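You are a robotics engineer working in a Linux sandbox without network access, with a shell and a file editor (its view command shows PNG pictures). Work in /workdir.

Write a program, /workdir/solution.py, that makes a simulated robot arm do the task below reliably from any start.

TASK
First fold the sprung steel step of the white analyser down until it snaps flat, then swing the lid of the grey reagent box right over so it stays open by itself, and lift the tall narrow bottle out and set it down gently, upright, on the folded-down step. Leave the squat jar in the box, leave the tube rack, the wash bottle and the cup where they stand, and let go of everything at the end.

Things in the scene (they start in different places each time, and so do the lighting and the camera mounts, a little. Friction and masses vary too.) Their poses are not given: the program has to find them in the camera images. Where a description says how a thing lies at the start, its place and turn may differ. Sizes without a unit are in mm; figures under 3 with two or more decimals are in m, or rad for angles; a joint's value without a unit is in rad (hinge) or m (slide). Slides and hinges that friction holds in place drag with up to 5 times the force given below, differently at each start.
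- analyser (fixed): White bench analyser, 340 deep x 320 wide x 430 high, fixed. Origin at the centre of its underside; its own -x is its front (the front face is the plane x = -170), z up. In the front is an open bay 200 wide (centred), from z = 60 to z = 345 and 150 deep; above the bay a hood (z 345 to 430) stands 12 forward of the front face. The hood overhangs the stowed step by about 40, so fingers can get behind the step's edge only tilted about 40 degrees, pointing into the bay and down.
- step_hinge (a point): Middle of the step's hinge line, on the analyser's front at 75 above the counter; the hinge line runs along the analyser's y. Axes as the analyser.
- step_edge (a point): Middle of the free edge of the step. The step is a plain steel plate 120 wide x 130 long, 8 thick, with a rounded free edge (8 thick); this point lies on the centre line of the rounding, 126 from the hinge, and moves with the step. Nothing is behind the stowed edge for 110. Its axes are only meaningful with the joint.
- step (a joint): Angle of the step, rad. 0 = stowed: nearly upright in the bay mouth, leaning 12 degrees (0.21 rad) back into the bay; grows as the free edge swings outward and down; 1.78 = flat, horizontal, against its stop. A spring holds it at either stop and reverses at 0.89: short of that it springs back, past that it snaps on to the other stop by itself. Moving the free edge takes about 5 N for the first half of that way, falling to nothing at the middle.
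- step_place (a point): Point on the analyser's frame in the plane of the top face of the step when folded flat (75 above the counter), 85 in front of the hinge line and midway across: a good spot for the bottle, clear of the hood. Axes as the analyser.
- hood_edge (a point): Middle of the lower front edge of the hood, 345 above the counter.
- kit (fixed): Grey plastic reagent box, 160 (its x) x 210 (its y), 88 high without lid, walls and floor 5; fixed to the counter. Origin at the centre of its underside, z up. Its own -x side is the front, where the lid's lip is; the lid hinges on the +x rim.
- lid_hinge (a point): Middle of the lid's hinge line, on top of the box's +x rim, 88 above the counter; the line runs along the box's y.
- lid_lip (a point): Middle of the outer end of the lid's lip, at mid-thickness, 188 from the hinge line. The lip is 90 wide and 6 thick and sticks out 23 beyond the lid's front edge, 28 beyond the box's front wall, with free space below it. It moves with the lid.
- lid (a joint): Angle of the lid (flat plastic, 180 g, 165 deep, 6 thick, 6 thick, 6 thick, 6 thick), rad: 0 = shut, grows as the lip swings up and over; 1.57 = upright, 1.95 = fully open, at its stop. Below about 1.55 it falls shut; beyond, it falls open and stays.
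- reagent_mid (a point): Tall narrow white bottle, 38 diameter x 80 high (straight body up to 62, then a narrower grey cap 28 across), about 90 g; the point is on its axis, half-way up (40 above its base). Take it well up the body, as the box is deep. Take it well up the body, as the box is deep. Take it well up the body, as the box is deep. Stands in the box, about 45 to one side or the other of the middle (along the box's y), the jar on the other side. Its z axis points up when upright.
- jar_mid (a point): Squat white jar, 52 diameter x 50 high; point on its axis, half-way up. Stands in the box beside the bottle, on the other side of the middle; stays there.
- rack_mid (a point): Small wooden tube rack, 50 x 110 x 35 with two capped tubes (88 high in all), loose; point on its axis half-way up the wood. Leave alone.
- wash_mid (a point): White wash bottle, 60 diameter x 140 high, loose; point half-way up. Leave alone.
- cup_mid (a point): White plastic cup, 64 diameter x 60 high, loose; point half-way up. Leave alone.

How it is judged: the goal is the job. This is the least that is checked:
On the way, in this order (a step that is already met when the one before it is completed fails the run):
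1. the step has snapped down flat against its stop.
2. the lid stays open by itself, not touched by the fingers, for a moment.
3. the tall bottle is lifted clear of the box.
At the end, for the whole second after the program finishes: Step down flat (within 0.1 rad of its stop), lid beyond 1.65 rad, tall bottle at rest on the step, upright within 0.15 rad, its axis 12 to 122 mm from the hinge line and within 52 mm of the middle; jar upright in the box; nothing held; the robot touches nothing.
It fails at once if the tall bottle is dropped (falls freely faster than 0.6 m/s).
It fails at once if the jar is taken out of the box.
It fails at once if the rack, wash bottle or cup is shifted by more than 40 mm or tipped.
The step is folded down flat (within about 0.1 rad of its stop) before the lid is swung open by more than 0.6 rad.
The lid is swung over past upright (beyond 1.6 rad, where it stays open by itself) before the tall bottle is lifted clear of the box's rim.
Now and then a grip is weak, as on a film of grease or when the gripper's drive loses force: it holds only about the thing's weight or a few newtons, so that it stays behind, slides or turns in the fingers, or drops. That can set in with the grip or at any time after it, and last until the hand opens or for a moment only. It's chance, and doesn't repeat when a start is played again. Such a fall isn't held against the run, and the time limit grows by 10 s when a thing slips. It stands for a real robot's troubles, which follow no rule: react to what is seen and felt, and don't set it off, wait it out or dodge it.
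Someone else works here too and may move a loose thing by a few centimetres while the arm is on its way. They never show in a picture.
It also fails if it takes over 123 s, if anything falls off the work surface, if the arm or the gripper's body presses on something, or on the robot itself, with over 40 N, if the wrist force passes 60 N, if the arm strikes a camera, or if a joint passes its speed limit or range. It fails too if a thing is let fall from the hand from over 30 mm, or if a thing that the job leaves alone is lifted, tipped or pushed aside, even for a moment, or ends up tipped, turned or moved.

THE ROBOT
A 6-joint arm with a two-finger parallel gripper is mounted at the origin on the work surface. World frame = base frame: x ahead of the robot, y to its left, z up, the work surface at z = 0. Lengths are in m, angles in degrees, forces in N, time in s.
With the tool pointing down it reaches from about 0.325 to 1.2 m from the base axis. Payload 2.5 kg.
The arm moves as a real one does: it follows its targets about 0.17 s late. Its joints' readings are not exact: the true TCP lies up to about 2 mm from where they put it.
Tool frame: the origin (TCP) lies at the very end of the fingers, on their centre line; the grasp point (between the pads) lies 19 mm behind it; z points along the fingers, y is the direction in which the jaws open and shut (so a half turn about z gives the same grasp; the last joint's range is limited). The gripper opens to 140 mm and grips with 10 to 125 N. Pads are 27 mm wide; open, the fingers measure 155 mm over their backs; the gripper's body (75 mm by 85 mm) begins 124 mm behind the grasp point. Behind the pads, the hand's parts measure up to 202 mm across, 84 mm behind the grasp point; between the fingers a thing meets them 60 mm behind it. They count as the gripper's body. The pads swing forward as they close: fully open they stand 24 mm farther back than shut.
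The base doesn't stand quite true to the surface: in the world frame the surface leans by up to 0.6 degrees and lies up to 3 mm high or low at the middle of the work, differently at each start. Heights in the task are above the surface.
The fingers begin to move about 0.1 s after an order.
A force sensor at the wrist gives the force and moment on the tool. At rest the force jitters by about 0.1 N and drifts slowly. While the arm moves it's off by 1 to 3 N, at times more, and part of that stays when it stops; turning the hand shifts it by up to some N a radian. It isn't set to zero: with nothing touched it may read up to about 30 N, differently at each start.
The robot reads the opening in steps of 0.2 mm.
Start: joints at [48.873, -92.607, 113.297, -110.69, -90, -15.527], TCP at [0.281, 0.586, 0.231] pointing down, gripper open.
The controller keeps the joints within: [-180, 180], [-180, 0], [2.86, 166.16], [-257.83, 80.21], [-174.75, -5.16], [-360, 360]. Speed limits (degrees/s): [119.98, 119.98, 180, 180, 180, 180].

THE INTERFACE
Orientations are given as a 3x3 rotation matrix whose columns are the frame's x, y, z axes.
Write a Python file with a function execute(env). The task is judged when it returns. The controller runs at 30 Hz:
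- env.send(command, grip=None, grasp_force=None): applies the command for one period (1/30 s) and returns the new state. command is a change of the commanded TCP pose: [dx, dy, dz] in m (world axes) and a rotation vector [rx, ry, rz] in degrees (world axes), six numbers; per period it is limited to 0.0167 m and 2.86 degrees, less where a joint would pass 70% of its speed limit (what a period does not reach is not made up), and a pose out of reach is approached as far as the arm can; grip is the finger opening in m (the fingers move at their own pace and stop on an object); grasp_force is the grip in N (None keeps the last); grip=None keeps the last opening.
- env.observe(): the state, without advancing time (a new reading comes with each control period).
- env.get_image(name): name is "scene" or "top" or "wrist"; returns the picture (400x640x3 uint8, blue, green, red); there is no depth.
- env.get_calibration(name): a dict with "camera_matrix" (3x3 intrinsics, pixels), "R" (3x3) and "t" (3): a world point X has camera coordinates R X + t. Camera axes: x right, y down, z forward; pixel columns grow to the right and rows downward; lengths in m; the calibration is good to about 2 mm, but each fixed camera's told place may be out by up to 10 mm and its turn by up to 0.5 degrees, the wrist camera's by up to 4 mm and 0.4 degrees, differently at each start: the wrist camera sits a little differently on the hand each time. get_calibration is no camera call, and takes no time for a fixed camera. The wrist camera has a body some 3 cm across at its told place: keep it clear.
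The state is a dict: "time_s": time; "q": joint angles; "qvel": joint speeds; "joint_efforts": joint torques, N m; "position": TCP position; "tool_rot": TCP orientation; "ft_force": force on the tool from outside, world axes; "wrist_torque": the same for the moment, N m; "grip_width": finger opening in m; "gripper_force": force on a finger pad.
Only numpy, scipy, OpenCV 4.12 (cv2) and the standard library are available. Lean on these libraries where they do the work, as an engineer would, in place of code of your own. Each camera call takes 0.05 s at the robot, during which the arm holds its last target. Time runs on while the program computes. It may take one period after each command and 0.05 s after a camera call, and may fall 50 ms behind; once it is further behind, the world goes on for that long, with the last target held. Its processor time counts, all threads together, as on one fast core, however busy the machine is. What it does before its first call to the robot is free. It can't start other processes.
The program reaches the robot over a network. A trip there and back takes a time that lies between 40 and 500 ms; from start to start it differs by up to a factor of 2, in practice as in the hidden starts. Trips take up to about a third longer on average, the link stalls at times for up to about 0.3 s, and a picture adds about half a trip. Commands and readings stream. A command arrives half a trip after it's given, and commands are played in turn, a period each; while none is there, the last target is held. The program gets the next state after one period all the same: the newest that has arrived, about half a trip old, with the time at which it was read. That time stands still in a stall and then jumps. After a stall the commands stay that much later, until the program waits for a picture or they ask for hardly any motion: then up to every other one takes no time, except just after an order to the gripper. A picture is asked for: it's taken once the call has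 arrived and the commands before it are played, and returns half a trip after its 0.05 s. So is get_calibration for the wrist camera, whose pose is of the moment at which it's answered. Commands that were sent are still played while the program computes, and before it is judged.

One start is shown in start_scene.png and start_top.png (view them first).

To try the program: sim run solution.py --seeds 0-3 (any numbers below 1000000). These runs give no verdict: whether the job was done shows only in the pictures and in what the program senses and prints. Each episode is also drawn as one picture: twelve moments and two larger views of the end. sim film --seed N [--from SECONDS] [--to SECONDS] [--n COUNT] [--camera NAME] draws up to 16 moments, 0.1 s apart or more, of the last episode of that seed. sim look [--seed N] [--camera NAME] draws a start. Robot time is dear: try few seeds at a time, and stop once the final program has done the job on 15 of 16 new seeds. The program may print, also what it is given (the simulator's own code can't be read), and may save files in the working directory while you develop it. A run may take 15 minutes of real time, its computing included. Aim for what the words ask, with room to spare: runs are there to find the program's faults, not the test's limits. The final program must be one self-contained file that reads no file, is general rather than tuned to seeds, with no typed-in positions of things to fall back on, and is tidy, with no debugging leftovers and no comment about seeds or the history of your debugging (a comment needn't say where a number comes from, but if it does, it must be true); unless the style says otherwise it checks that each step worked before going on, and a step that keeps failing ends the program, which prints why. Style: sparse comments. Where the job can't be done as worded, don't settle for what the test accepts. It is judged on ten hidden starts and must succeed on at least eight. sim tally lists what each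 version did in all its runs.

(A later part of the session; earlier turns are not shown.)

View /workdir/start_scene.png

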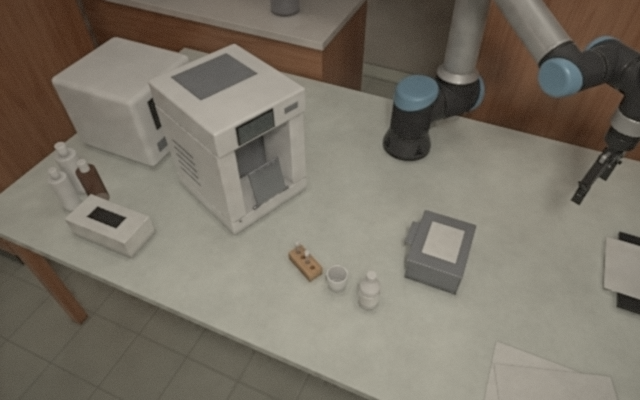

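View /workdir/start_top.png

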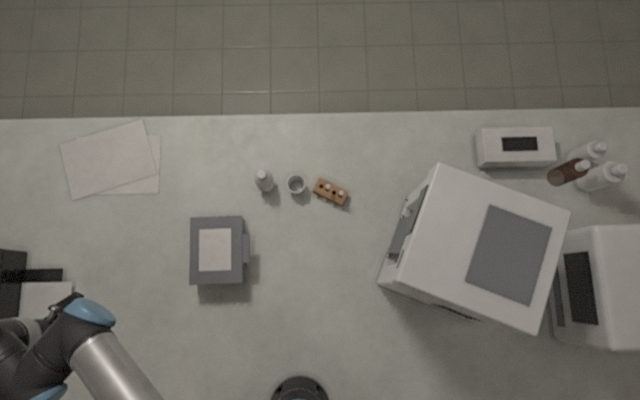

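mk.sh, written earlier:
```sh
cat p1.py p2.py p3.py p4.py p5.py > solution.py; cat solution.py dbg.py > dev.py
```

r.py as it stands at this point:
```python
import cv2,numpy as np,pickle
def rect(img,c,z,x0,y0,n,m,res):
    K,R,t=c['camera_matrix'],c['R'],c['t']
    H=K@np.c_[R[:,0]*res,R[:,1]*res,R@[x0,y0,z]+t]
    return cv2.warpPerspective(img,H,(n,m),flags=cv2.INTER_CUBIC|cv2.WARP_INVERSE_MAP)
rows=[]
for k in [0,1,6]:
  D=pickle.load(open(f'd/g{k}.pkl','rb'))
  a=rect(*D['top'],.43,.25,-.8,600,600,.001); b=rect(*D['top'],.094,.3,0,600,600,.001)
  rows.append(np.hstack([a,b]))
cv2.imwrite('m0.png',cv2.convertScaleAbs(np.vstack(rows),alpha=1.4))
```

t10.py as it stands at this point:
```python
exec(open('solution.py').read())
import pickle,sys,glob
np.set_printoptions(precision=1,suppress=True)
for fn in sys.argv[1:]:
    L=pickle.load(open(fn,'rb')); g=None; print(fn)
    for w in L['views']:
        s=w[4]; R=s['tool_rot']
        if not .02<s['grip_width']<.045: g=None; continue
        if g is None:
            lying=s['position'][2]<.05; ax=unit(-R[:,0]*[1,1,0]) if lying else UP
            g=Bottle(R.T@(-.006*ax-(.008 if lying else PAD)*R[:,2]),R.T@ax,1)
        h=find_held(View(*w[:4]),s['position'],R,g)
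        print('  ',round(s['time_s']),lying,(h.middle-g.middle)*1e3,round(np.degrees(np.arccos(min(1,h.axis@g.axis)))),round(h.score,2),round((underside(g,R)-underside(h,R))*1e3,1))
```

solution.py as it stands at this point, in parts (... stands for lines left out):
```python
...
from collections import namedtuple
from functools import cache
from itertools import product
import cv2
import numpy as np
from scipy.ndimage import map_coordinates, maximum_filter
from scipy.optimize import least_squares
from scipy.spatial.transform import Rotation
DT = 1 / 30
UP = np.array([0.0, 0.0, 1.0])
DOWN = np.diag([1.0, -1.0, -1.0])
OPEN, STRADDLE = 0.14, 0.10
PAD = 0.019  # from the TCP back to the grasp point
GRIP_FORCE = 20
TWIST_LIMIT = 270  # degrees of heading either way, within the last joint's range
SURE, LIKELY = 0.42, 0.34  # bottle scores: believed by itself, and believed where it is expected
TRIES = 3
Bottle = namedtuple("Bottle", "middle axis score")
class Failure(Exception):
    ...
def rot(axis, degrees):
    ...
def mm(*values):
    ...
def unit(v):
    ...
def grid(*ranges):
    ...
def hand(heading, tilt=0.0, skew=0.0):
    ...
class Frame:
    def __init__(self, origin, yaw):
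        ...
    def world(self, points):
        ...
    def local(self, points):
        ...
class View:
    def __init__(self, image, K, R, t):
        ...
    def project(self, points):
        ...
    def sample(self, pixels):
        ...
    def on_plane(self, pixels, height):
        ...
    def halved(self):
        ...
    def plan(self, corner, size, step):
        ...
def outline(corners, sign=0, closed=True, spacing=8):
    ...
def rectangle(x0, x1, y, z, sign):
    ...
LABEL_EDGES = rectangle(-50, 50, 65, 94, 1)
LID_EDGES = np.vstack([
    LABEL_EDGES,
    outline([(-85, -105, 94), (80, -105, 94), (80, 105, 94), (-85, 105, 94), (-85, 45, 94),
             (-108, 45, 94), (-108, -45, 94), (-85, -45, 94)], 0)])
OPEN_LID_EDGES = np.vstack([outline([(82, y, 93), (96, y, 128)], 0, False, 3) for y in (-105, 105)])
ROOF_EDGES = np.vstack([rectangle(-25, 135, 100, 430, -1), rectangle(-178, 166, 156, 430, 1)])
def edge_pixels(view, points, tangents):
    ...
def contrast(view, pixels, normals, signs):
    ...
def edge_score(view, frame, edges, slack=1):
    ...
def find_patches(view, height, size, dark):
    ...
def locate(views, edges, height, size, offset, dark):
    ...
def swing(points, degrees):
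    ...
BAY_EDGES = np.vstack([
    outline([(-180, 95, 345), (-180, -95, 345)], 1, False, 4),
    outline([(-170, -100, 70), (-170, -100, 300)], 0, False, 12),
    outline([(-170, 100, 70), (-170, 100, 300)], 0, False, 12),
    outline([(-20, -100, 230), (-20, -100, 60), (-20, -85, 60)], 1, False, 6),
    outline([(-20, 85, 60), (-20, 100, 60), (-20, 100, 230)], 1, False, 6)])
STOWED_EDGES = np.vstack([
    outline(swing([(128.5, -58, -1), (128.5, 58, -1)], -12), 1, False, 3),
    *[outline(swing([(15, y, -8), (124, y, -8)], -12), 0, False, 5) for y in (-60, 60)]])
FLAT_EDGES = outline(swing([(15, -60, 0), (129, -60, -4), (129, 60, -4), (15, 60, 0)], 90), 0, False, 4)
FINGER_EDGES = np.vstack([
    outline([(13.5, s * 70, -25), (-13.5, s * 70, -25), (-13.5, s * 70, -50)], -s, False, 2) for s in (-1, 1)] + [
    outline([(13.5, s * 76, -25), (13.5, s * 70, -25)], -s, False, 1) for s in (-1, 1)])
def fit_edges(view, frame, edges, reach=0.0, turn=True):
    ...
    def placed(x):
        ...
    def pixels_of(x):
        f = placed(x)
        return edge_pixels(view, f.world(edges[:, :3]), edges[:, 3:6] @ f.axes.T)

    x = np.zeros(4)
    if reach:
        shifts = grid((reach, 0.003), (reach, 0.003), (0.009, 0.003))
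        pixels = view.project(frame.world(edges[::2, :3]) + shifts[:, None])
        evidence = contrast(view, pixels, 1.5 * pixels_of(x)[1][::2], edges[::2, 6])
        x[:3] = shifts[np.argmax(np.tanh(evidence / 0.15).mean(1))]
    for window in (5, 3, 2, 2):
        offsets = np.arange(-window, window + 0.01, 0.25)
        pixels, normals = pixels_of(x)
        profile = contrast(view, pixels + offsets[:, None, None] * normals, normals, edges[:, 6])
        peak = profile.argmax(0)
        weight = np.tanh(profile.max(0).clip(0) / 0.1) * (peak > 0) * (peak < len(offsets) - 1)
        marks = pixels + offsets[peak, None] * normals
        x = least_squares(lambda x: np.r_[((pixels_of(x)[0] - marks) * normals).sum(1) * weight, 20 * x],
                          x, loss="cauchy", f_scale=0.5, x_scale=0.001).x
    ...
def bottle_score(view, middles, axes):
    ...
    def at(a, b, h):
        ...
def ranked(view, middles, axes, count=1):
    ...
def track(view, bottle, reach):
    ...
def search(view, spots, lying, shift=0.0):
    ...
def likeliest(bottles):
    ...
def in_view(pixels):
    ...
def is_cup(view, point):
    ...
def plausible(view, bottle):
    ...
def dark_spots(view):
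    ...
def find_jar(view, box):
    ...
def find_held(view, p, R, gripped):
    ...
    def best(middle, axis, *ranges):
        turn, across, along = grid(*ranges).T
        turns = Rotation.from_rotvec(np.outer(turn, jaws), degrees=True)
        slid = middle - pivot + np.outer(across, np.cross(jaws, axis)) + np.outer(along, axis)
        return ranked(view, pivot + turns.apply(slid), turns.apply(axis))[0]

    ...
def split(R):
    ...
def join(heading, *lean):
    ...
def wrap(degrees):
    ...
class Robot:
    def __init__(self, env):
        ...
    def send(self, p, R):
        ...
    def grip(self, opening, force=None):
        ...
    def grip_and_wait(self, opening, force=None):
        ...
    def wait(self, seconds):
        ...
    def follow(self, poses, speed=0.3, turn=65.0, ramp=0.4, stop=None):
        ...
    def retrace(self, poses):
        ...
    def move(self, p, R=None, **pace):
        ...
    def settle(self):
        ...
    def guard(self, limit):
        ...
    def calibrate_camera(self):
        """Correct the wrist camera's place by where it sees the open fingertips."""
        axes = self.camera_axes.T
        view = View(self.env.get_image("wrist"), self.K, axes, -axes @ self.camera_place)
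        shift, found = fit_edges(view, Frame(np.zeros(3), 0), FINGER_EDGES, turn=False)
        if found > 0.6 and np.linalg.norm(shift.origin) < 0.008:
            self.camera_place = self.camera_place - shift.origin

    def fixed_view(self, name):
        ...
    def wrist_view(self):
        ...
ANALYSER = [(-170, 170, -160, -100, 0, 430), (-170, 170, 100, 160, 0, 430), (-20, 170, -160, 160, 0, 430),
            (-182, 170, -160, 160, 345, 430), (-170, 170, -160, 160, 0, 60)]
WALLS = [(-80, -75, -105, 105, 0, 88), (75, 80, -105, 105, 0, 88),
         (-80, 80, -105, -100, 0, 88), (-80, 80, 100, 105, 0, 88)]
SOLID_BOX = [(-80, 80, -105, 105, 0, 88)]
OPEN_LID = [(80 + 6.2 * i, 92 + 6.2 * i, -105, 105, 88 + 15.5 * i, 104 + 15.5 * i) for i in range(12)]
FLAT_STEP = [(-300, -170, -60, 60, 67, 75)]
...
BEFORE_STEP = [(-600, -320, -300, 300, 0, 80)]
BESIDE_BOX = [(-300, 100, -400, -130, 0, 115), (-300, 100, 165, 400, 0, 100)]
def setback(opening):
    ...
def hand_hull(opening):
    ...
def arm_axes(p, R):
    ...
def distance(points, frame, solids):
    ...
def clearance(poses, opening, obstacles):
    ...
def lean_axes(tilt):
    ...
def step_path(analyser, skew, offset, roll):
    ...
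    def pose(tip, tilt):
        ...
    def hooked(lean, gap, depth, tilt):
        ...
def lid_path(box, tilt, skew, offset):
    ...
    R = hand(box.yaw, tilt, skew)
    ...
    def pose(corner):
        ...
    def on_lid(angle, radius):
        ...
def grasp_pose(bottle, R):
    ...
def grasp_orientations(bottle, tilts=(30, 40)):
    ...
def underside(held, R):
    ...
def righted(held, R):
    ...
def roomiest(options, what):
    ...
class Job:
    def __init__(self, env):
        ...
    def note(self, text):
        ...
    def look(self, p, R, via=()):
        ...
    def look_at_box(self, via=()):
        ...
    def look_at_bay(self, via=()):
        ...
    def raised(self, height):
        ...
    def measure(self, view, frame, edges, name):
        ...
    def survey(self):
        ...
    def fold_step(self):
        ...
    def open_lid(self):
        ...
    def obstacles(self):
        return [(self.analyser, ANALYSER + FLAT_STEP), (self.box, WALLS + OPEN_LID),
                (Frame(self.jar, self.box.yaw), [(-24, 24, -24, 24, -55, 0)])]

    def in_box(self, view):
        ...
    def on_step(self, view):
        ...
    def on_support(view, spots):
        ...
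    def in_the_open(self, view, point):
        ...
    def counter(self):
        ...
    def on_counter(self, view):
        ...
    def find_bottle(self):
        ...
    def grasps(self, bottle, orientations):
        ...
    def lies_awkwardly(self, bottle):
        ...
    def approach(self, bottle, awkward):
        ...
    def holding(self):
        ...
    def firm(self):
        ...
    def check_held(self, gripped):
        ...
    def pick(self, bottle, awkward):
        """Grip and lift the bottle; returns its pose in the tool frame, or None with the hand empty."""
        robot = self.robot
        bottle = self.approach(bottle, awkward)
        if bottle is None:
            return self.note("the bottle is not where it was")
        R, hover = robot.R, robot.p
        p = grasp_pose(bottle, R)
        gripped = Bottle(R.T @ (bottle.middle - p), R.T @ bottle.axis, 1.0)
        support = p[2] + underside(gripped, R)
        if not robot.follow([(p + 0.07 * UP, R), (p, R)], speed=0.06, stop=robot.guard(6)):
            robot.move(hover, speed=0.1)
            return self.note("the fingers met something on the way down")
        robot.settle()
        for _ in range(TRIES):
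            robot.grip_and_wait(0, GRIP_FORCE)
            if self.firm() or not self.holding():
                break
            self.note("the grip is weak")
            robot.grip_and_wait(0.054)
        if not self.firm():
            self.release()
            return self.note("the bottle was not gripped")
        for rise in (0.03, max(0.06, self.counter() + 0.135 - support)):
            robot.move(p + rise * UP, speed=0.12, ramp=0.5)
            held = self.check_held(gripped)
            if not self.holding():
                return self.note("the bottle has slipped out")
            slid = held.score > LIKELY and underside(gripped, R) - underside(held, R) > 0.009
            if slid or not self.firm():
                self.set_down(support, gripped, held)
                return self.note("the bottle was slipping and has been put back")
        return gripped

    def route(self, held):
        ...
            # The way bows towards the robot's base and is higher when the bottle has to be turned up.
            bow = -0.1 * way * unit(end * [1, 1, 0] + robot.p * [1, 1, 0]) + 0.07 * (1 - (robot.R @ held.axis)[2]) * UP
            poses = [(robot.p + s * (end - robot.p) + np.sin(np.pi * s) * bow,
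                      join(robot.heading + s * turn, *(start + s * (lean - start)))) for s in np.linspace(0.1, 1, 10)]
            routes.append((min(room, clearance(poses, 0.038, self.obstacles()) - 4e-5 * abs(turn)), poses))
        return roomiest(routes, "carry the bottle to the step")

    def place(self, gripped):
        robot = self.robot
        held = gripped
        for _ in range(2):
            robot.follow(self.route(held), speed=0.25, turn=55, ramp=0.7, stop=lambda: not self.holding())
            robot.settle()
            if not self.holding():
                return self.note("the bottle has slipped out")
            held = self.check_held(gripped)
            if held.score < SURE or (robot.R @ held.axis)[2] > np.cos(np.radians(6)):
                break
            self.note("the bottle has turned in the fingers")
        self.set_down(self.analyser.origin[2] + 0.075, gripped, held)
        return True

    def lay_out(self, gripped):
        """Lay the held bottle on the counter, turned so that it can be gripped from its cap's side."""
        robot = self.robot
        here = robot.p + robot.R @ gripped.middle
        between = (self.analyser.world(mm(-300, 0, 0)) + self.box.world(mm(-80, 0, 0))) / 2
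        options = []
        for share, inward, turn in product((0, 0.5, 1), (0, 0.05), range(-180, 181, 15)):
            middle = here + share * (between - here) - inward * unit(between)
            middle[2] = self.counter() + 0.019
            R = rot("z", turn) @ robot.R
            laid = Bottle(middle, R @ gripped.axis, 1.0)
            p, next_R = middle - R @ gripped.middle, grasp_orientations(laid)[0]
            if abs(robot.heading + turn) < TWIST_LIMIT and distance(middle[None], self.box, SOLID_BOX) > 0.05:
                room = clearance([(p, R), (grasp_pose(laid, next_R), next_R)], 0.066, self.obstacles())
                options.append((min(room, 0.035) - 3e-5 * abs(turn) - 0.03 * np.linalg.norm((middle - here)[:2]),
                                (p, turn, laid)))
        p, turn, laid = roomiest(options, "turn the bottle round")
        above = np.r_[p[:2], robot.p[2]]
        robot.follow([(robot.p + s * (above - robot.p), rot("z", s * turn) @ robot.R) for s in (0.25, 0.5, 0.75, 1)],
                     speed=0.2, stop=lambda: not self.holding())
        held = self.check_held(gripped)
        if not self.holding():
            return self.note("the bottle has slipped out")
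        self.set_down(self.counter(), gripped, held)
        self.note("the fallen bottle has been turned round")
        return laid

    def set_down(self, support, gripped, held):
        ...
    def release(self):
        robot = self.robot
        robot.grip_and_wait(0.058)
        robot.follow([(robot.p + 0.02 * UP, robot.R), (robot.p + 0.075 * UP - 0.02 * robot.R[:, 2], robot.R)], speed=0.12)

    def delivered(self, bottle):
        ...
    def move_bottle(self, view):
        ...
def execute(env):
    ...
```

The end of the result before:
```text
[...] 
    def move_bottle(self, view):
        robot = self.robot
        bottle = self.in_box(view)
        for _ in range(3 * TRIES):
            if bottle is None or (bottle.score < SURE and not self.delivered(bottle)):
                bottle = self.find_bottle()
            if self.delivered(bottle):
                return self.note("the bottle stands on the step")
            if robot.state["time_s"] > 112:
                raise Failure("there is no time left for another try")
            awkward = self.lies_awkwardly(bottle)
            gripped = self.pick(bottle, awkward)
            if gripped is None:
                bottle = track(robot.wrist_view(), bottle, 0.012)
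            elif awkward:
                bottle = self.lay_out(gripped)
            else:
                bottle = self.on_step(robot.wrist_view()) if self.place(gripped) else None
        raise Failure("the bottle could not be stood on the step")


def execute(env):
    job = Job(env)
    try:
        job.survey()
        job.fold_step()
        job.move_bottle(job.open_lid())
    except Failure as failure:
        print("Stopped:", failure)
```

```bash
cd /workdir; cat > t12.py <<'E'
exec(open('solution.py').read())
import pickle
L=pickle.load(open('d/r54_754.pkl','rb')); j=Job.__new__(Job); j.box=Frame(*L['box']); j.analyser=Frame(*L['an']); v=View(*L['views'][-1][:4]); b=j.in_box(v)
print(j.box.local(b.middle),j.box.local(j.jar)); cv2.imwrite('m0.png',cv2.resize(v.image[:240,200:460],None,fx=3,fy=3))
for t,R in zip((0,15,-15,-30,-40),grasp_orientations(b,(0,15,-15,-30,-40))):
    print(t,[[round(1e3*clearance([(grasp_pose(b,R),R)],o,[ob])) for ob in j.obstacles()] for o in (.066,.054,.048)])
E
python3 t12.py
```

View /workdir/m0.png

```text
[0.0306712  0.01166135 0.024     ] [ 0.002 -0.048  0.055]
0 [[100, 18, -4], [100, 18, 2], [100, 18, 5]]
15 [[81, -5, -4], [81, -5, 2], [81, -5, 4]]
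-15 [[117, 20, -4], [117, 20, 2], [117, 21, 5]]
-30 [[101, 20, -4], [101, 20, 2], [101, 20, 5]]
-40 [[62, 10, -4], [62, 10, 1], [62, 10, 4]]
```

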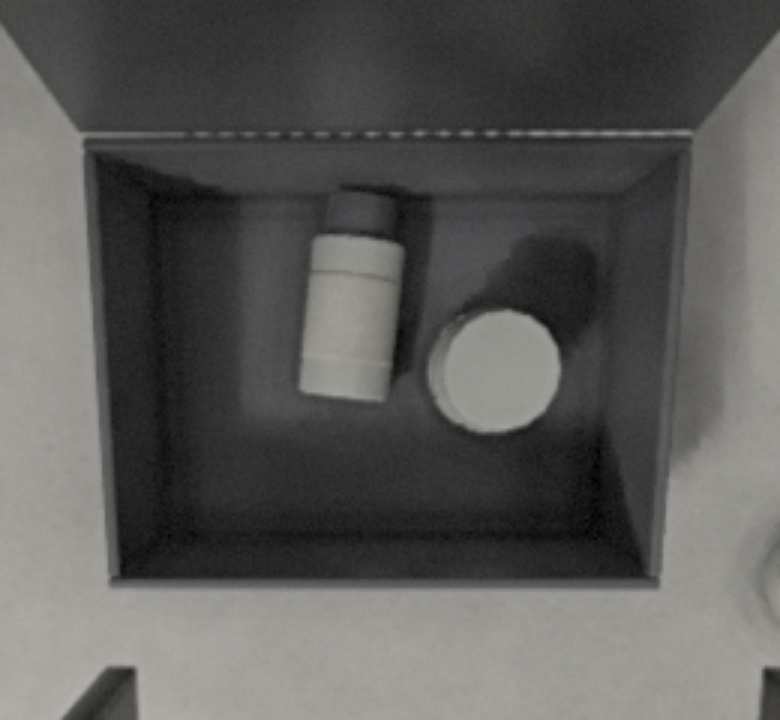

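```bash
cd /workdir; sed -i 's/\[(-24, 24, -24, 24, -55, 0)\])\]/JAR)]/' p5.py; sed -i 's/^SOLID_BOX/JAR = [(-x, x, -y, y, -55, 0) for x, y in ((26, 8), (23, 15), (19, 19), (15, 23), (8, 26))]\nSOLID_BOX/' p4.py; python3 - <<'E'
s=open('p1.py').read().replace("TRIES = 3\n\n\nBottle","TRIES = 3\n\nBottle"); open('p1.py','w').write(s)
s=open('p5.py').read()
s=s.replace("""        robot.follow([(robot.p + 0.02 * UP, robot.R), (robot.p + 0.075 * UP - 0.02 * robot.R[:, 2], robot.R)], speed=0.12)""","""        robot.follow([*self.raised(0.02), (robot.p + 0.075 * UP - 0.02 * robot.R[:, 2], robot.R)], speed=0.12)""")
open('p5.py','w').write(s)
E
sh mk.sh; (cat solution.py; echo "FR=[0]"; cat drop.py dbg.py) > devdrop11.py; sim run devdrop11.py --seeds 11; sim run solution.py --seeds 100-107
```

```text
seed 11: ran (53.25 s, 1.27 s of it while the program computed)
  peaks (forces smoothed over 0.04 s; joint_speed as a share of its limit): {'wrist_N': 6.84, 'joint_speed': 0.4}
  printed:
     21.2 s  the step is flat
     33.8 s  the lid is open
    test drop at waypoint 0
     47.2 s  the bottle has slipped out
    found Bottle(middle=array([0.5506, 0.2896, 0.0185]), axis=array([0.3665, 0.9304, 0.    ]), score=np.float64(0.7545550749793402)) 50.225
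    Stopped: there is no room to grip the bottle
    log r54_754
seed 11 drawn, picture: /workdir/pics/film_37_11.png
1 run
seed 100: ran (58.33 s, 0.97 s of it while the program computed)
  peaks (forces smoothed over 0.04 s; joint_speed as a share of its limit): {'wrist_N': 12.99, 'joint_speed': 0.38}
  printed:
     20.7 s  the step is flat
     33.1 s  the lid is open
     56.8 s  the bottle stands on the step
seed 101: ran (59.25 s, 1.4 s of it while the program computed)
  peaks (forces smoothed over 0.04 s; joint_speed as a share of its limit): {'wrist_N': 7.97, 'joint_speed': 0.35}
  printed:
     20.9 s  the step is flat
     33.2 s  the lid is open
     57.3 s  the bottle stands on the step
seed 102: ran (58.81 s, 1.0 s of it while the program computed)
  peaks (forces smoothed over 0.04 s; joint_speed as a share of its limit): {'wrist_N': 11.75, 'joint_speed': 0.45}
  printed:
     20.3 s  the step is flat
     32.4 s  the lid is open
     57.3 s  the bottle stands on the step
seed 103: ran (56.06 s, 0.9 s of it while the program computed)
  peaks (forces smoothed over 0.04 s; joint_speed as a share of its limit): {'wrist_N': 13.5, 'joint_speed': 0.46}
  printed:
     19.5 s  the step is flat
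     31.6 s  the lid is open
     54.6 s  the bottle stands on the step
seed 104: ran (60.68 s, 0.92 s of it while the program computed)
  peaks (forces smoothed over 0.04 s; joint_speed as a share of its limit): {'wrist_N': 14.59, 'joint_speed': 0.36}
  printed:
     21.5 s  the step is flat
     34.0 s  the lid is open
     59.1 s  the bottle stands on the step
seed 105: ran (47.35 s, 0.96 s of it while the program computed)
  peaks (forces smoothed over 0.04 s; joint_speed as a share of its limit): {'wrist_N': 5.72, 'joint_speed': 0.36}
  printed:
     19.7 s  the step is flat
     31.7 s  the lid is open
     45.7 s  the bottle has turned in the fingers
    Stopped: there is no room to carry the bottle to the step
seed 106: ran (57.52 s, 1.0 s of it while the program computed)
  peaks (forces smoothed over 0.04 s; joint_speed as a share of its limit): {'wrist_N': 11.53, 'joint_speed': 0.37}
  printed:
     20.7 s  the step is flat
     33.0 s  the lid is open
     56.0 s  the bottle stands on the step
seed 107: ran (60.13 s, 0.9 s of it while the program computed)
  peaks (forces smoothed over 0.04 s; joint_speed as a share of its limit): {'wrist_N': 15.52, 'joint_speed': 0.46}
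  printed:
     21.4 s  the step is flat
     33.9 s  the lid is open
     58.6 s  the bottle stands on the step
seed 100 drawn, picture: /workdir/pics/film_45_100.png
seed 101 drawn, picture: /workdir/pics/film_45_101.png
seed 102 drawn, picture: /workdir/pics/film_45_102.png
seed 103 drawn, picture: /workdir/pics/film_45_103.png
seed 104 drawn, picture: /workdir/pics/film_45_104.png
seed 105 drawn, picture: /workdir/pics/film_45_105.png
seed 106 drawn, picture: /workdir/pics/film_45_106.png
seed 107 drawn, picture: /workdir/pics/film_45_107.png
8 run
```

```bash
cd /workdir; sim film --seed 105 --from 38 --to 46 --n 12 --camera wrist; python3 t12.py
```

View /workdir/pics/film_45_105.png

```text
picture: /workdir/pics/part_1_105.png
[ 0.02566485 -0.00046754  0.024     ] [ 0.002 -0.048  0.055]
0 [[100, 22, -8], [100, 23, -5], [100, 23, -3]]
15 [[81, -5, -8], [81, -5, -5], [81, -5, -4]]
-15 [[117, 25, -10], [117, 25, -8], [117, 25, -5]]
-30 [[107, 25, -13], [107, 25, -8], [107, 25, -7]]
-40 [[68, 10, -13], [68, 10, -8], [68, 10, -7]]
```

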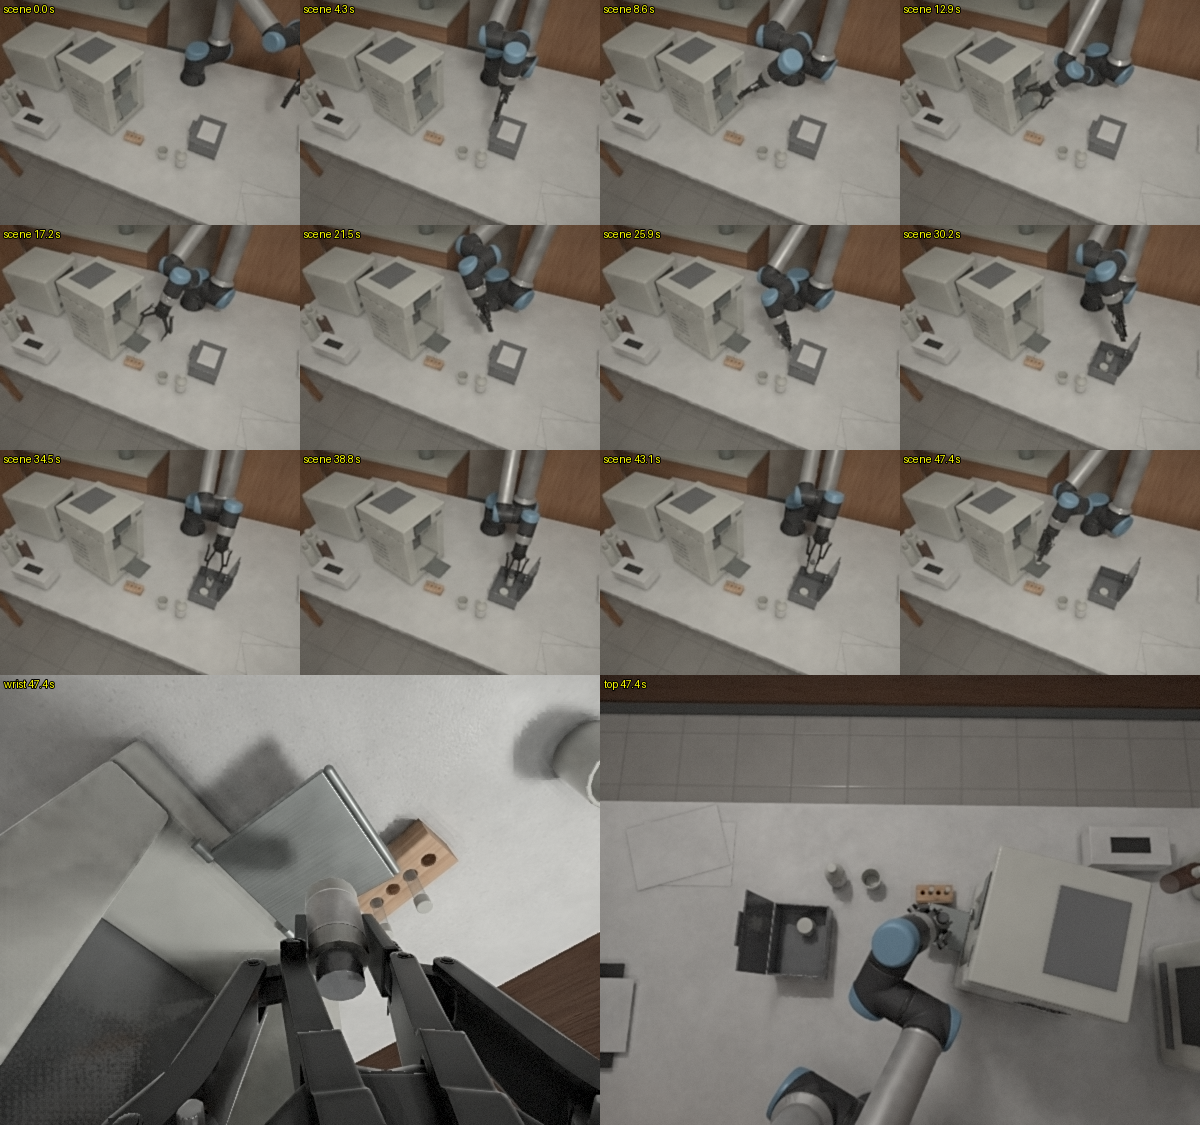

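View /workdir/pics/part_1_105.png

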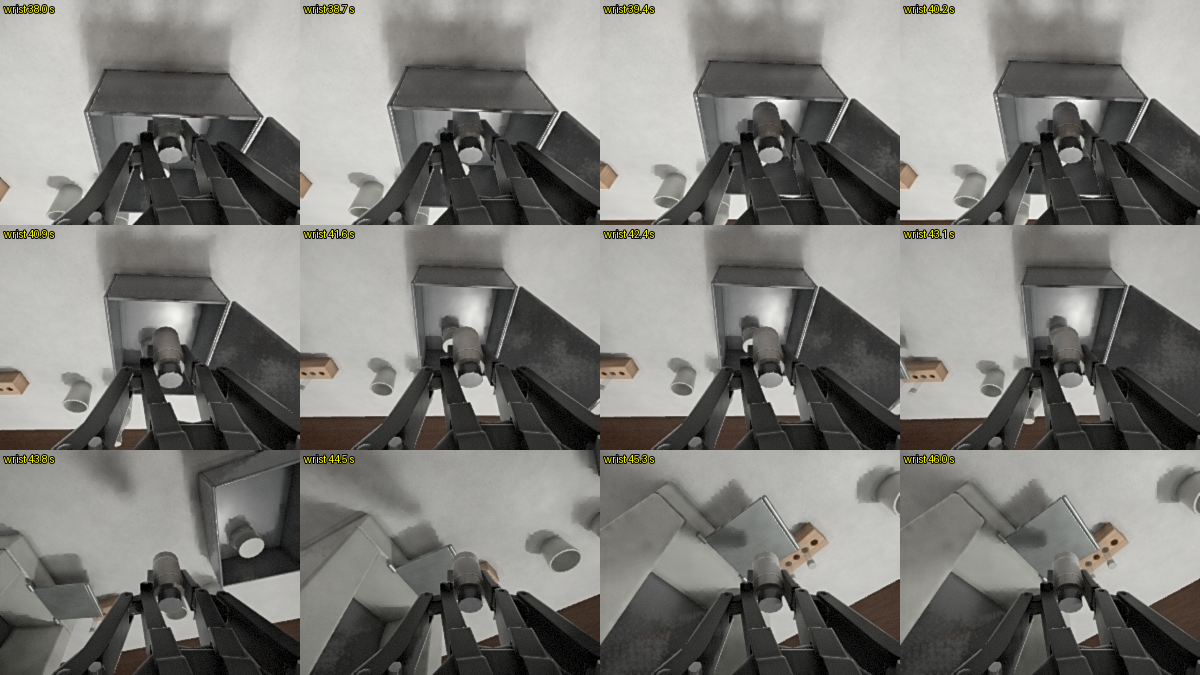

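```bash
cd /workdir; mv d/r* drops/; sim run dev.py --seeds 105 | tail -7; python3 t10.py d/r*
```

```text
     31.6 s  the lid is open
     38.1 s  the grip is weak
     47.3 s  the bottle has turned in the fingers
    Stopped: there is no room to carry the bottle to the step
    log r53_875
seed 105 drawn, picture: /workdir/pics/film_46_105.png
1 run
d/r53_875.pkl
   41 False [  5.4  -0.  -12.2] 1 0.47 -8.5
   44 False [ -2.9  -0.  -11.4] 26 0.47 -7.3
   47 False [ -3.5  -0.  -11.4] 25 0.44 -7.6
```

```bash
cd /workdir; cat > t13.py <<'E'
exec(open('solution.py').read())
import pickle,sys,glob
np.set_printoptions(precision=1,suppress=True)
L=pickle.load(open('d/r53_875.pkl','rb')); o=[]
for w in L['views'][-3:]:
    s=w[4]; R=s['tool_rot']; p=s['position']; v=View(*w[:4]); g=Bottle(R.T@(-.006*UP-PAD*R[:,2]),R.T@UP,1); h=find_held(v,p,R,g)
    im=cv2.resize(cv2.convertScaleAbs(v.image[160:320,295:405],alpha=1.8),None,fx=5,fy=5,interpolation=2)
    for b,c in((g,(0,255,0)),(h,(0,0,255))):
        a=R@b.axis; e=R[:,1]; f=np.cross(a,e)
        for r,hh in((14,80),(19,62),(19,0)):
            for t in np.arange(0,6.28,.3):
                q=v.project(p+R@b.middle+(a*(hh-40)+r*(e*np.cos(t)+f*np.sin(t)))/1000); cv2.circle(im,tuple(((q-[294.5,159.5])*5).astype(int).tolist()),2,c,-1)
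    o.append(im)
    print([round(float(bottle_score(v,(p+R@g.middle+dy*R[:,1]/1000)[None]+grid((.004,.001),(.004,.001),(.004,.001)),np.tile(R@g.axis,(729,1))).max()),2) for dy in (0,)])
cv2.imwrite('m0.png',np.hstack(o))
E
python3 t13.py
```

View /workdir/m0.png

```text
[0.7]
[0.7]
[0.58]
```

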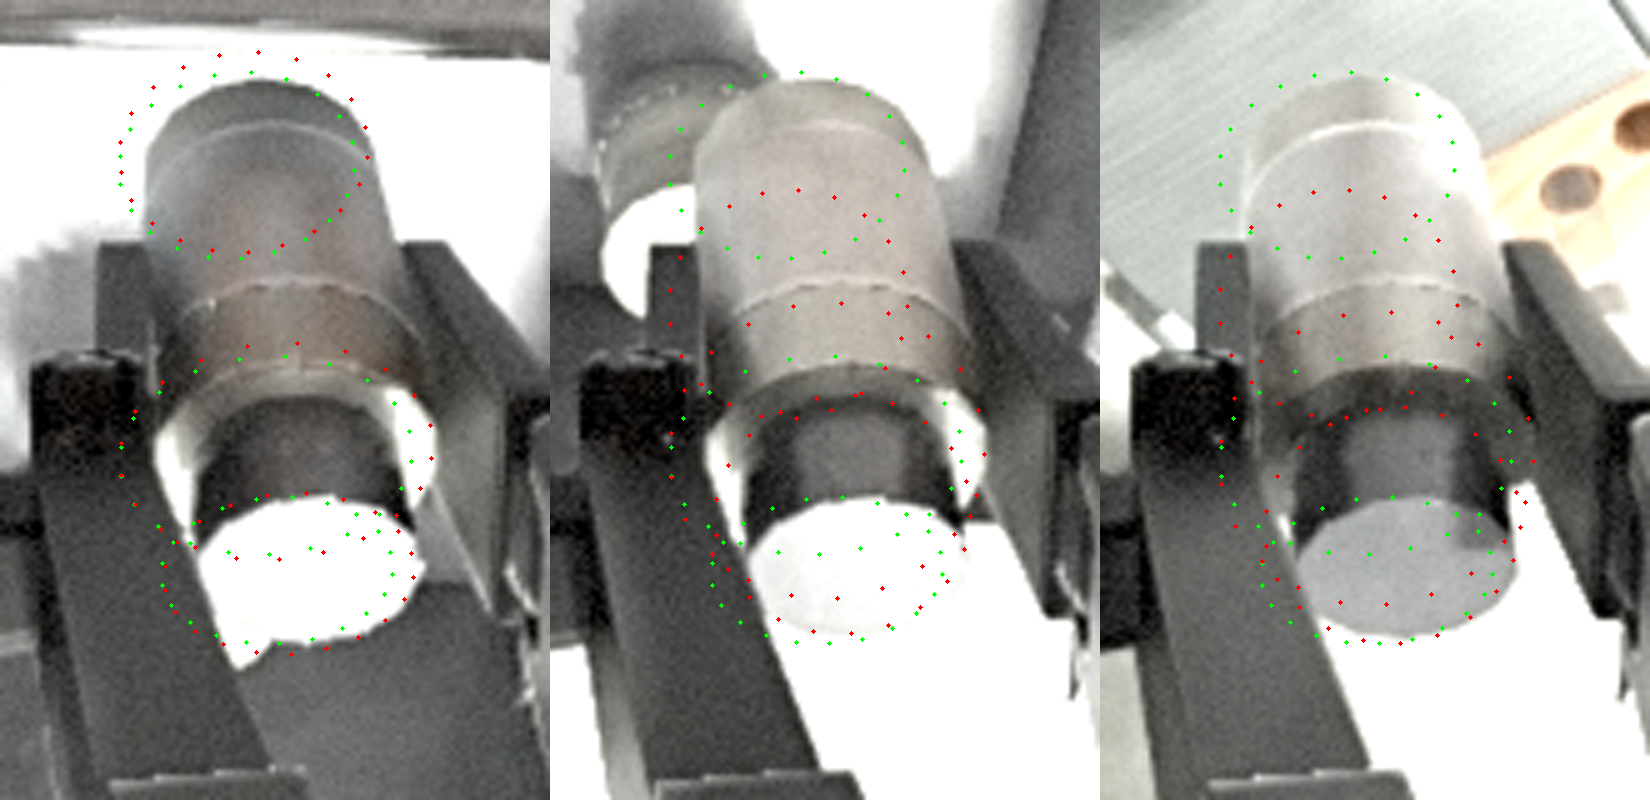

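```bash
cd /workdir; python3 - <<'E'
s=open('p3.py').read()
s=s.replace("FINGER_EDGES, turn=False)","FINGER_EDGES, 0.006, turn=False)").replace("np.linalg.norm(shift.origin) < 0.008","np.linalg.norm(shift.origin) < 0.01")
open('p3.py','w').write(s)
s=open('p2b.py').read()
a=s.index("        turn, across, along = grid")
s=s[:a]+'''        turn, across, along, aside = grid(*ranges).T
        turns = Rotation.from_rotvec(np.outer(turn, jaws), degrees=True)
        slid = middle - pivot + np.c_[across, along, aside] @ [np.cross(jaws, axis), axis, jaws]
        return ranked(view, pivot + turns.apply(slid), turns.apply(axis))[0]

    def refined(guess):
        return best(guess.middle, guess.axis, (2, 1), (0.0015, 0.0005), (0.002, 0.001), (0.001, 0.001))

    axis = R @ gripped.axis
    still = refined(best(p + R @ gripped.middle, axis, (0, 1), (0.004, 0.001), (0.003, 0.001), (0.004, 0.001)))
    lower = still.middle - 0.024 * axis
    slid = refined(best(lower, axis, (0, 1), (0.008, 0.001), (0.03, 0.002), (0.002, 0.001)))
    turned = refined(best(lower, axis, (40, 4), (0.006, 0.002), (0.03, 0.003), (0, 1)))
    # The bigger the change, the more evidence it needs.
    (middle, axis, score), _ = max(((still, 0), (slid, 0.05), (turned, 0.12)), key=lambda fit: fit[0].score - fit[1])
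    return Bottle(R.T @ (middle - p), R.T @ axis, score)
'''
open('p2b.py','w').write(s)
s=open('p5.py').read()
a=s.index("    def place(self"); b=s.index("    def lay_out")
s=s[:a]+'''    def place(self, gripped):
        robot = self.robot
        poses = self.route(gripped)
        for _ in range(2):
            robot.follow(poses, speed=0.25, turn=55, ramp=0.7, stop=lambda: not self.holding())
            held = self.check_held(gripped)
            if not self.holding():
                return self.note("the bottle has slipped out")
            if held.score < SURE or (robot.R @ held.axis)[2] > np.cos(np.radians(8)):
                break
            self.note("the bottle has turned in the fingers")
            try:
                poses = self.route(held)
            except Failure:
                # Let go on the step it may still right itself, and it is looked at afterwards.
                break
        self.set_down(self.analyser.origin[2] + 0.075, gripped, held)
        return True

'''+s[b:]
open('p5.py','w').write(s)
E
sh mk.sh; cat > t14.py <<'E'
exec(open('solution.py').read())
import pickle,glob
np.set_printoptions(precision=1,suppress=True)
def cal(im,K,R,t,s):
    v=View(im,K,R@s['tool_rot'],R@s['position']+t)
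    return [(f.origin*1e3,round(float(q),2)) for r in (0,.006) for f,q in [fit_edges(v,Frame([0,0,0],0),FINGER_EDGES,r,False)]]
for k in range(12):
    D=pickle.load(open(f'd/g{k}.pkl','rb')); im,c=D['wrist']; print(cal(im,c['camera_matrix'],c['R'],c['t'],D['s']))
for fn in glob.glob('d/r*')+glob.glob('drops/r*')+glob.glob('old/r*'):
    print(fn,cal(*pickle.load(open(fn,'rb'))['views'][0])[1])
E
python3 t14.py; sed -i "s/lying=s\['position'\]\[2\]<.05/lying=s['position'][2]<.05 and 'r58_731' not in fn/" t10.py; time python3 t10.py d/r* drops/r5[059]* old/r58_731.pkl old/r53*
```

```text
[(array([-0.5,  1.1, -1.5]), 0.81), (array([-0.5,  1.1, -1.5]), 0.81)]
[(array([-0.3, -2.6, -1.1]), 0.94), (array([-0.4, -2.6, -1.1]), 1.0)]
[(array([ 1.6, -0. , -2.1]), 0.81), (array([ 1.6, -0. , -2.1]), 0.81)]
[(array([-1.8,  0.7,  0.1]), 0.9), (array([-1.8,  0.7,  0.1]), 0.9)]
[(array([4. , 1. , 0.8]), 0.9), (array([3.9, 1. , 0.8]), 1.0)]
[(array([2.3, 0.2, 2.7]), 0.9), (array([2.3, 0.2, 2.7]), 0.9)]
[(array([ 1.2, -0.9, -1.6]), 0.89), (array([ 1.2, -0.9, -1.6]), 0.89)]
[(array([ 1.2,  1. , -3.2]), 0.81), (array([ 1.2,  1.1, -3.2]), 0.81)]
[(array([-0.2, -1.1, -1.6]), 1.0), (array([0., 0., 0.]), 0.53)]
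[(array([ 1.6,  1.9, -1.6]), 0.98), (array([ 1.6,  1.9, -1.7]), 0.98)]
[(array([-0.8, -2.6,  1.5]), 0.9), (array([-0.8, -2.6,  1.5]), 0.9)]
[(array([-1.9,  1.5,  0.4]), 1.0), (array([-1.9,  1.5,  0.4]), 1.0)]
d/r53_875.pkl (array([ 2.7,  3.5, -1. ]), 0.79)
drops/r48_751.pkl (array([-0., -0.,  0.]), 0.84)
drops/r50_958.pkl (array([-0.,  0.,  0.]), 0.9)
drops/r50_718.pkl (array([0., 0., 0.]), 1.0)
drops/r59_980.pkl (array([-0., -0.,  0.]), 1.0)
drops/r54_754.pkl (array([0., 0., 0.]), 1.0)
drops/r55_823.pkl (array([-0.5,  0.3, -0.6]), 1.0)
old/r53_955.pkl (array([-0.,  0.,  0.]), 0.98)
old/r55_835.pkl (array([-0.,  0.,  0.]), 0.79)
old/r55_770.pkl (array([0., 0., 0.]), 0.9)
old/r59_927.pkl (array([-0., -0.,  0.]), 0.82)
old/r58_731.pkl (array([0., 0., 0.]), 0.9)
old/r57_813.pkl (array([-0.1,  0.1,  0.1]), 0.84)
old/r48_727.pkl (array([-0., -0.,  0.]), 1.0)
old/r45_766.pkl (array([0. , 0. , 0.1]), 0.81)
d/r53_875.pkl
   41 False [-1.6  4.   1.8] 2 0.7 1.6
   44 False [-0.8  4.   2.6] 1 0.71 2.4
   47 False [-1.3  4.   4. ] 1 0.58 3.4
drops/r50_718.pkl
   63 False [-0.5  0.  -2. ] 2 0.64 -1.3
   65 False [-0.8  1.   4.9] 1 0.63 4.4
   70 False [-1.6  1.   5.3] 2 0.56 4.8
drops/r50_958.pkl
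   41 False [ 0.   0.  -2.2] 1 0.65 -1.7
   43 False [-0.8 -0.   3.7] 1 0.65 3.4
   62 True [-0.6  0.   0.3] 2 0.48 1.7
   65 True [-1.5  0.   3.4] 2 0.5 4.7
   68 True [-0.8  0.   1.9] 1 0.5 2.6
   84 True [-2.1 -0.   4.7] 2 0.53 6.5
   86 True [-0.9  0.   2.5] 2 0.63 4.0
   90 True [-0.1 -0.  -1.8] 0 0.54 -1.0
drops/r55_823.pkl
   40 False [-0.8  0.   3.7] 1 0.67 3.4
   43 False [-1.6  1.   6.4] 2 0.67 5.8
   59 True [-0.3  0.   2.7] 0 0.48 2.5
   61 True [-0.9  0.   2.8] 2 0.49 3.8
   64 True [-0.4 -1.   4.3] 2 0.46 5.4
   82 True [-1.9  0.   4.2] 2 0.5 6.0
   85 True [-1.2  0.   2.5] 1 0.57 3.5
   89 True [-0.6  0.  -0.2] 2 0.58 -0.0
drops/r59_980.pkl
   39 False [-1.6  0.   6.4] 2 0.64 5.8
   41 False [-1.1  0.   5.1] 2 0.62 4.8
   57 True [-1.   1.   4.9] 1 0.47 5.2
   59 True [ 0.6 -0.   1.3] 1 0.42 2.1
   61 True [-0.3  1.   4.8] 2 0.39 6.0
   90 True [-1.2  0.   5.1] 2 0.49 6.4
   107 True [-1.2 -1.   5.1] 2 0.48 6.4
   109 True [-1.4 -0.   3.3] 2 0.57 5.0
   113 True [-0.4 -0.  -0.7] 2 0.6 -0.4
old/r58_731.pkl
   37 False [-1.6  1.   0.7] 2 0.49 0.6
   38 False [2.5 1.  7.8] 1 0.56 8.4
   40 False [ 1.3  1.  11.7] 1 0.63 11.5
   45 False [3.6 0.  3.9] 2 0.54 5.7
old/r53_955.pkl
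   39 False [-0.1 -0.  -1. ] 2 0.72 -0.3
   41 False [-2.   1.   4.4] 2 0.7 3.8
   45 False [1.8 0.  4.7] 1 0.56 5.3

real	0m6.797s
user	0m7.174s
sys	0m0.263s
```

```bash
cd /workdir; python3 - <<'E'
s=open('p2.py').read()
s=s.replace('''        x = least_squares(lambda x: np.r_[((pixels_of(x)[0] - marks) * normals).sum(1) * weight, 20 * x],
                          x, loss="cauchy", f_scale=0.5, x_scale=0.001).x''','''        x = x + least_squares(lambda d: np.r_[((pixels_of(x + d)[0] - marks) * normals).sum(1) * weight, 20 * d],
                              np.zeros(4), loss="cauchy", f_scale=0.5, x_scale=0.001).x''')
open('p2.py','w').write(s)
E
sed -i 's/underside(held, R) > 0.009/underside(held, R) > 0.013/' p5.py; sh mk.sh; python3 t14.py | sed -n '9p;13,18p'; sim run solution.py --seeds 105,200-207
```

```text
[(array([-0.2, -1.1, -1.6]), 1.0), (array([-0.2, -1.1, -1.6]), 1.0)]
d/r53_875.pkl (array([ 2.7,  3.5, -1. ]), 0.79)
drops/r48_751.pkl (array([-0.1,  0.1,  0.2]), 0.81)
drops/r50_958.pkl (array([0. , 0. , 0.2]), 0.9)
drops/r50_718.pkl (array([-0. ,  0. ,  0.1]), 1.0)
drops/r59_980.pkl (array([-0.1, -0.2,  0.5]), 1.0)
drops/r54_754.pkl (array([-0.1,  0.1,  0.1]), 1.0)
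seed 105: ran (55.85 s, 1.09 s of it while the program computed)
  peaks (forces smoothed over 0.04 s; joint_speed as a share of its limit): {'wrist_N': 11.77, 'joint_speed': 0.36}
  printed:
     19.6 s  the step is flat
     31.6 s  the lid is open
     54.4 s  the bottle stands on the step
seed 200: ran (60.84 s, 1.42 s of it while the program computed)
  peaks (forces smoothed over 0.04 s; joint_speed as a share of its limit): {'wrist_N': 14.41, 'joint_speed': 0.36}
  printed:
     21.6 s  the step is flat
     34.0 s  the lid is open
     58.9 s  the bottle stands on the step
seed 201: ran (55.76 s, 0.88 s of it while the program computed)
  peaks (forces smoothed over 0.04 s; joint_speed as a share of its limit): {'wrist_N': 11.17, 'joint_speed': 0.47}
  printed:
     19.4 s  the step is flat
     31.3 s  the lid is open
     54.3 s  the bottle stands on the step
seed 202: ran (57.2 s, 1.07 s of it while the program computed)
  peaks (forces smoothed over 0.04 s; joint_speed as a share of its limit): {'wrist_N': 13.13, 'joint_speed': 0.37}
  printed:
     19.5 s  the step is flat
     31.5 s  the lid is open
     37.6 s  the grip is weak
     55.7 s  the bottle stands on the step
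seed 203: ran (57.01 s, 1.14 s of it while the program computed)
  peaks (forces smoothed over 0.04 s; joint_speed as a share of its limit): {'wrist_N': 6.51, 'joint_speed': 0.47}
  printed:
     19.6 s  the step is flat
     31.7 s  the lid is open
     55.5 s  the bottle stands on the step
seed 204: ran (56.86 s, 1.16 s of it while the program computed)
  peaks (forces smoothed over 0.04 s; joint_speed as a share of its limit): {'wrist_N': 9.56, 'joint_speed': 0.45}
  printed:
     19.2 s  the step is flat
     31.3 s  the lid is open
     55.4 s  the bottle stands on the step
seed 205: ran (58.6 s, 1.57 s of it while the program computed)
  peaks (forces smoothed over 0.04 s; joint_speed as a share of its limit): {'wrist_N': 11.36, 'joint_speed': 0.45}
  printed:
     20.1 s  the step is flat
     32.2 s  the lid is open
     56.8 s  the bottle stands on the step
seed 206: ran (57.17 s, 1.59 s of it while the program computed)
  peaks (forces smoothed over 0.04 s; joint_speed as a share of its limit): {'wrist_N': 12.07, 'joint_speed': 0.44}
  printed:
     20.0 s  the step is flat
     32.1 s  the lid is open
     55.3 s  the bottle stands on the step
seed 207: ran (57.13 s, 1.5 s of it while the program computed)
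  peaks (forces smoothed over 0.04 s; joint_speed as a share of its limit): {'wrist_N': 13.86, 'joint_speed': 0.49}
  printed:
     19.9 s  the step is flat
     31.9 s  the lid is open
     55.2 s  the bottle stands on the step
seed 105 drawn, picture: /workdir/pics/film_55_105.png
seed 200 drawn, picture: /workdir/pics/film_55_200.png
seed 201 drawn, picture: /workdir/pics/film_55_201.png
seed 202 drawn, picture: /workdir/pics/film_55_202.png
seed 203 drawn, picture: /workdir/pics/film_55_203.png
seed 204 drawn, picture: /workdir/pics/film_55_204.png
seed 205 drawn, picture: /workdir/pics/film_55_205.png
seed 206 drawn, picture: /workdir/pics/film_55_206.png
seed 207 drawn, picture: /workdir/pics/film_55_207.png
9 run
```

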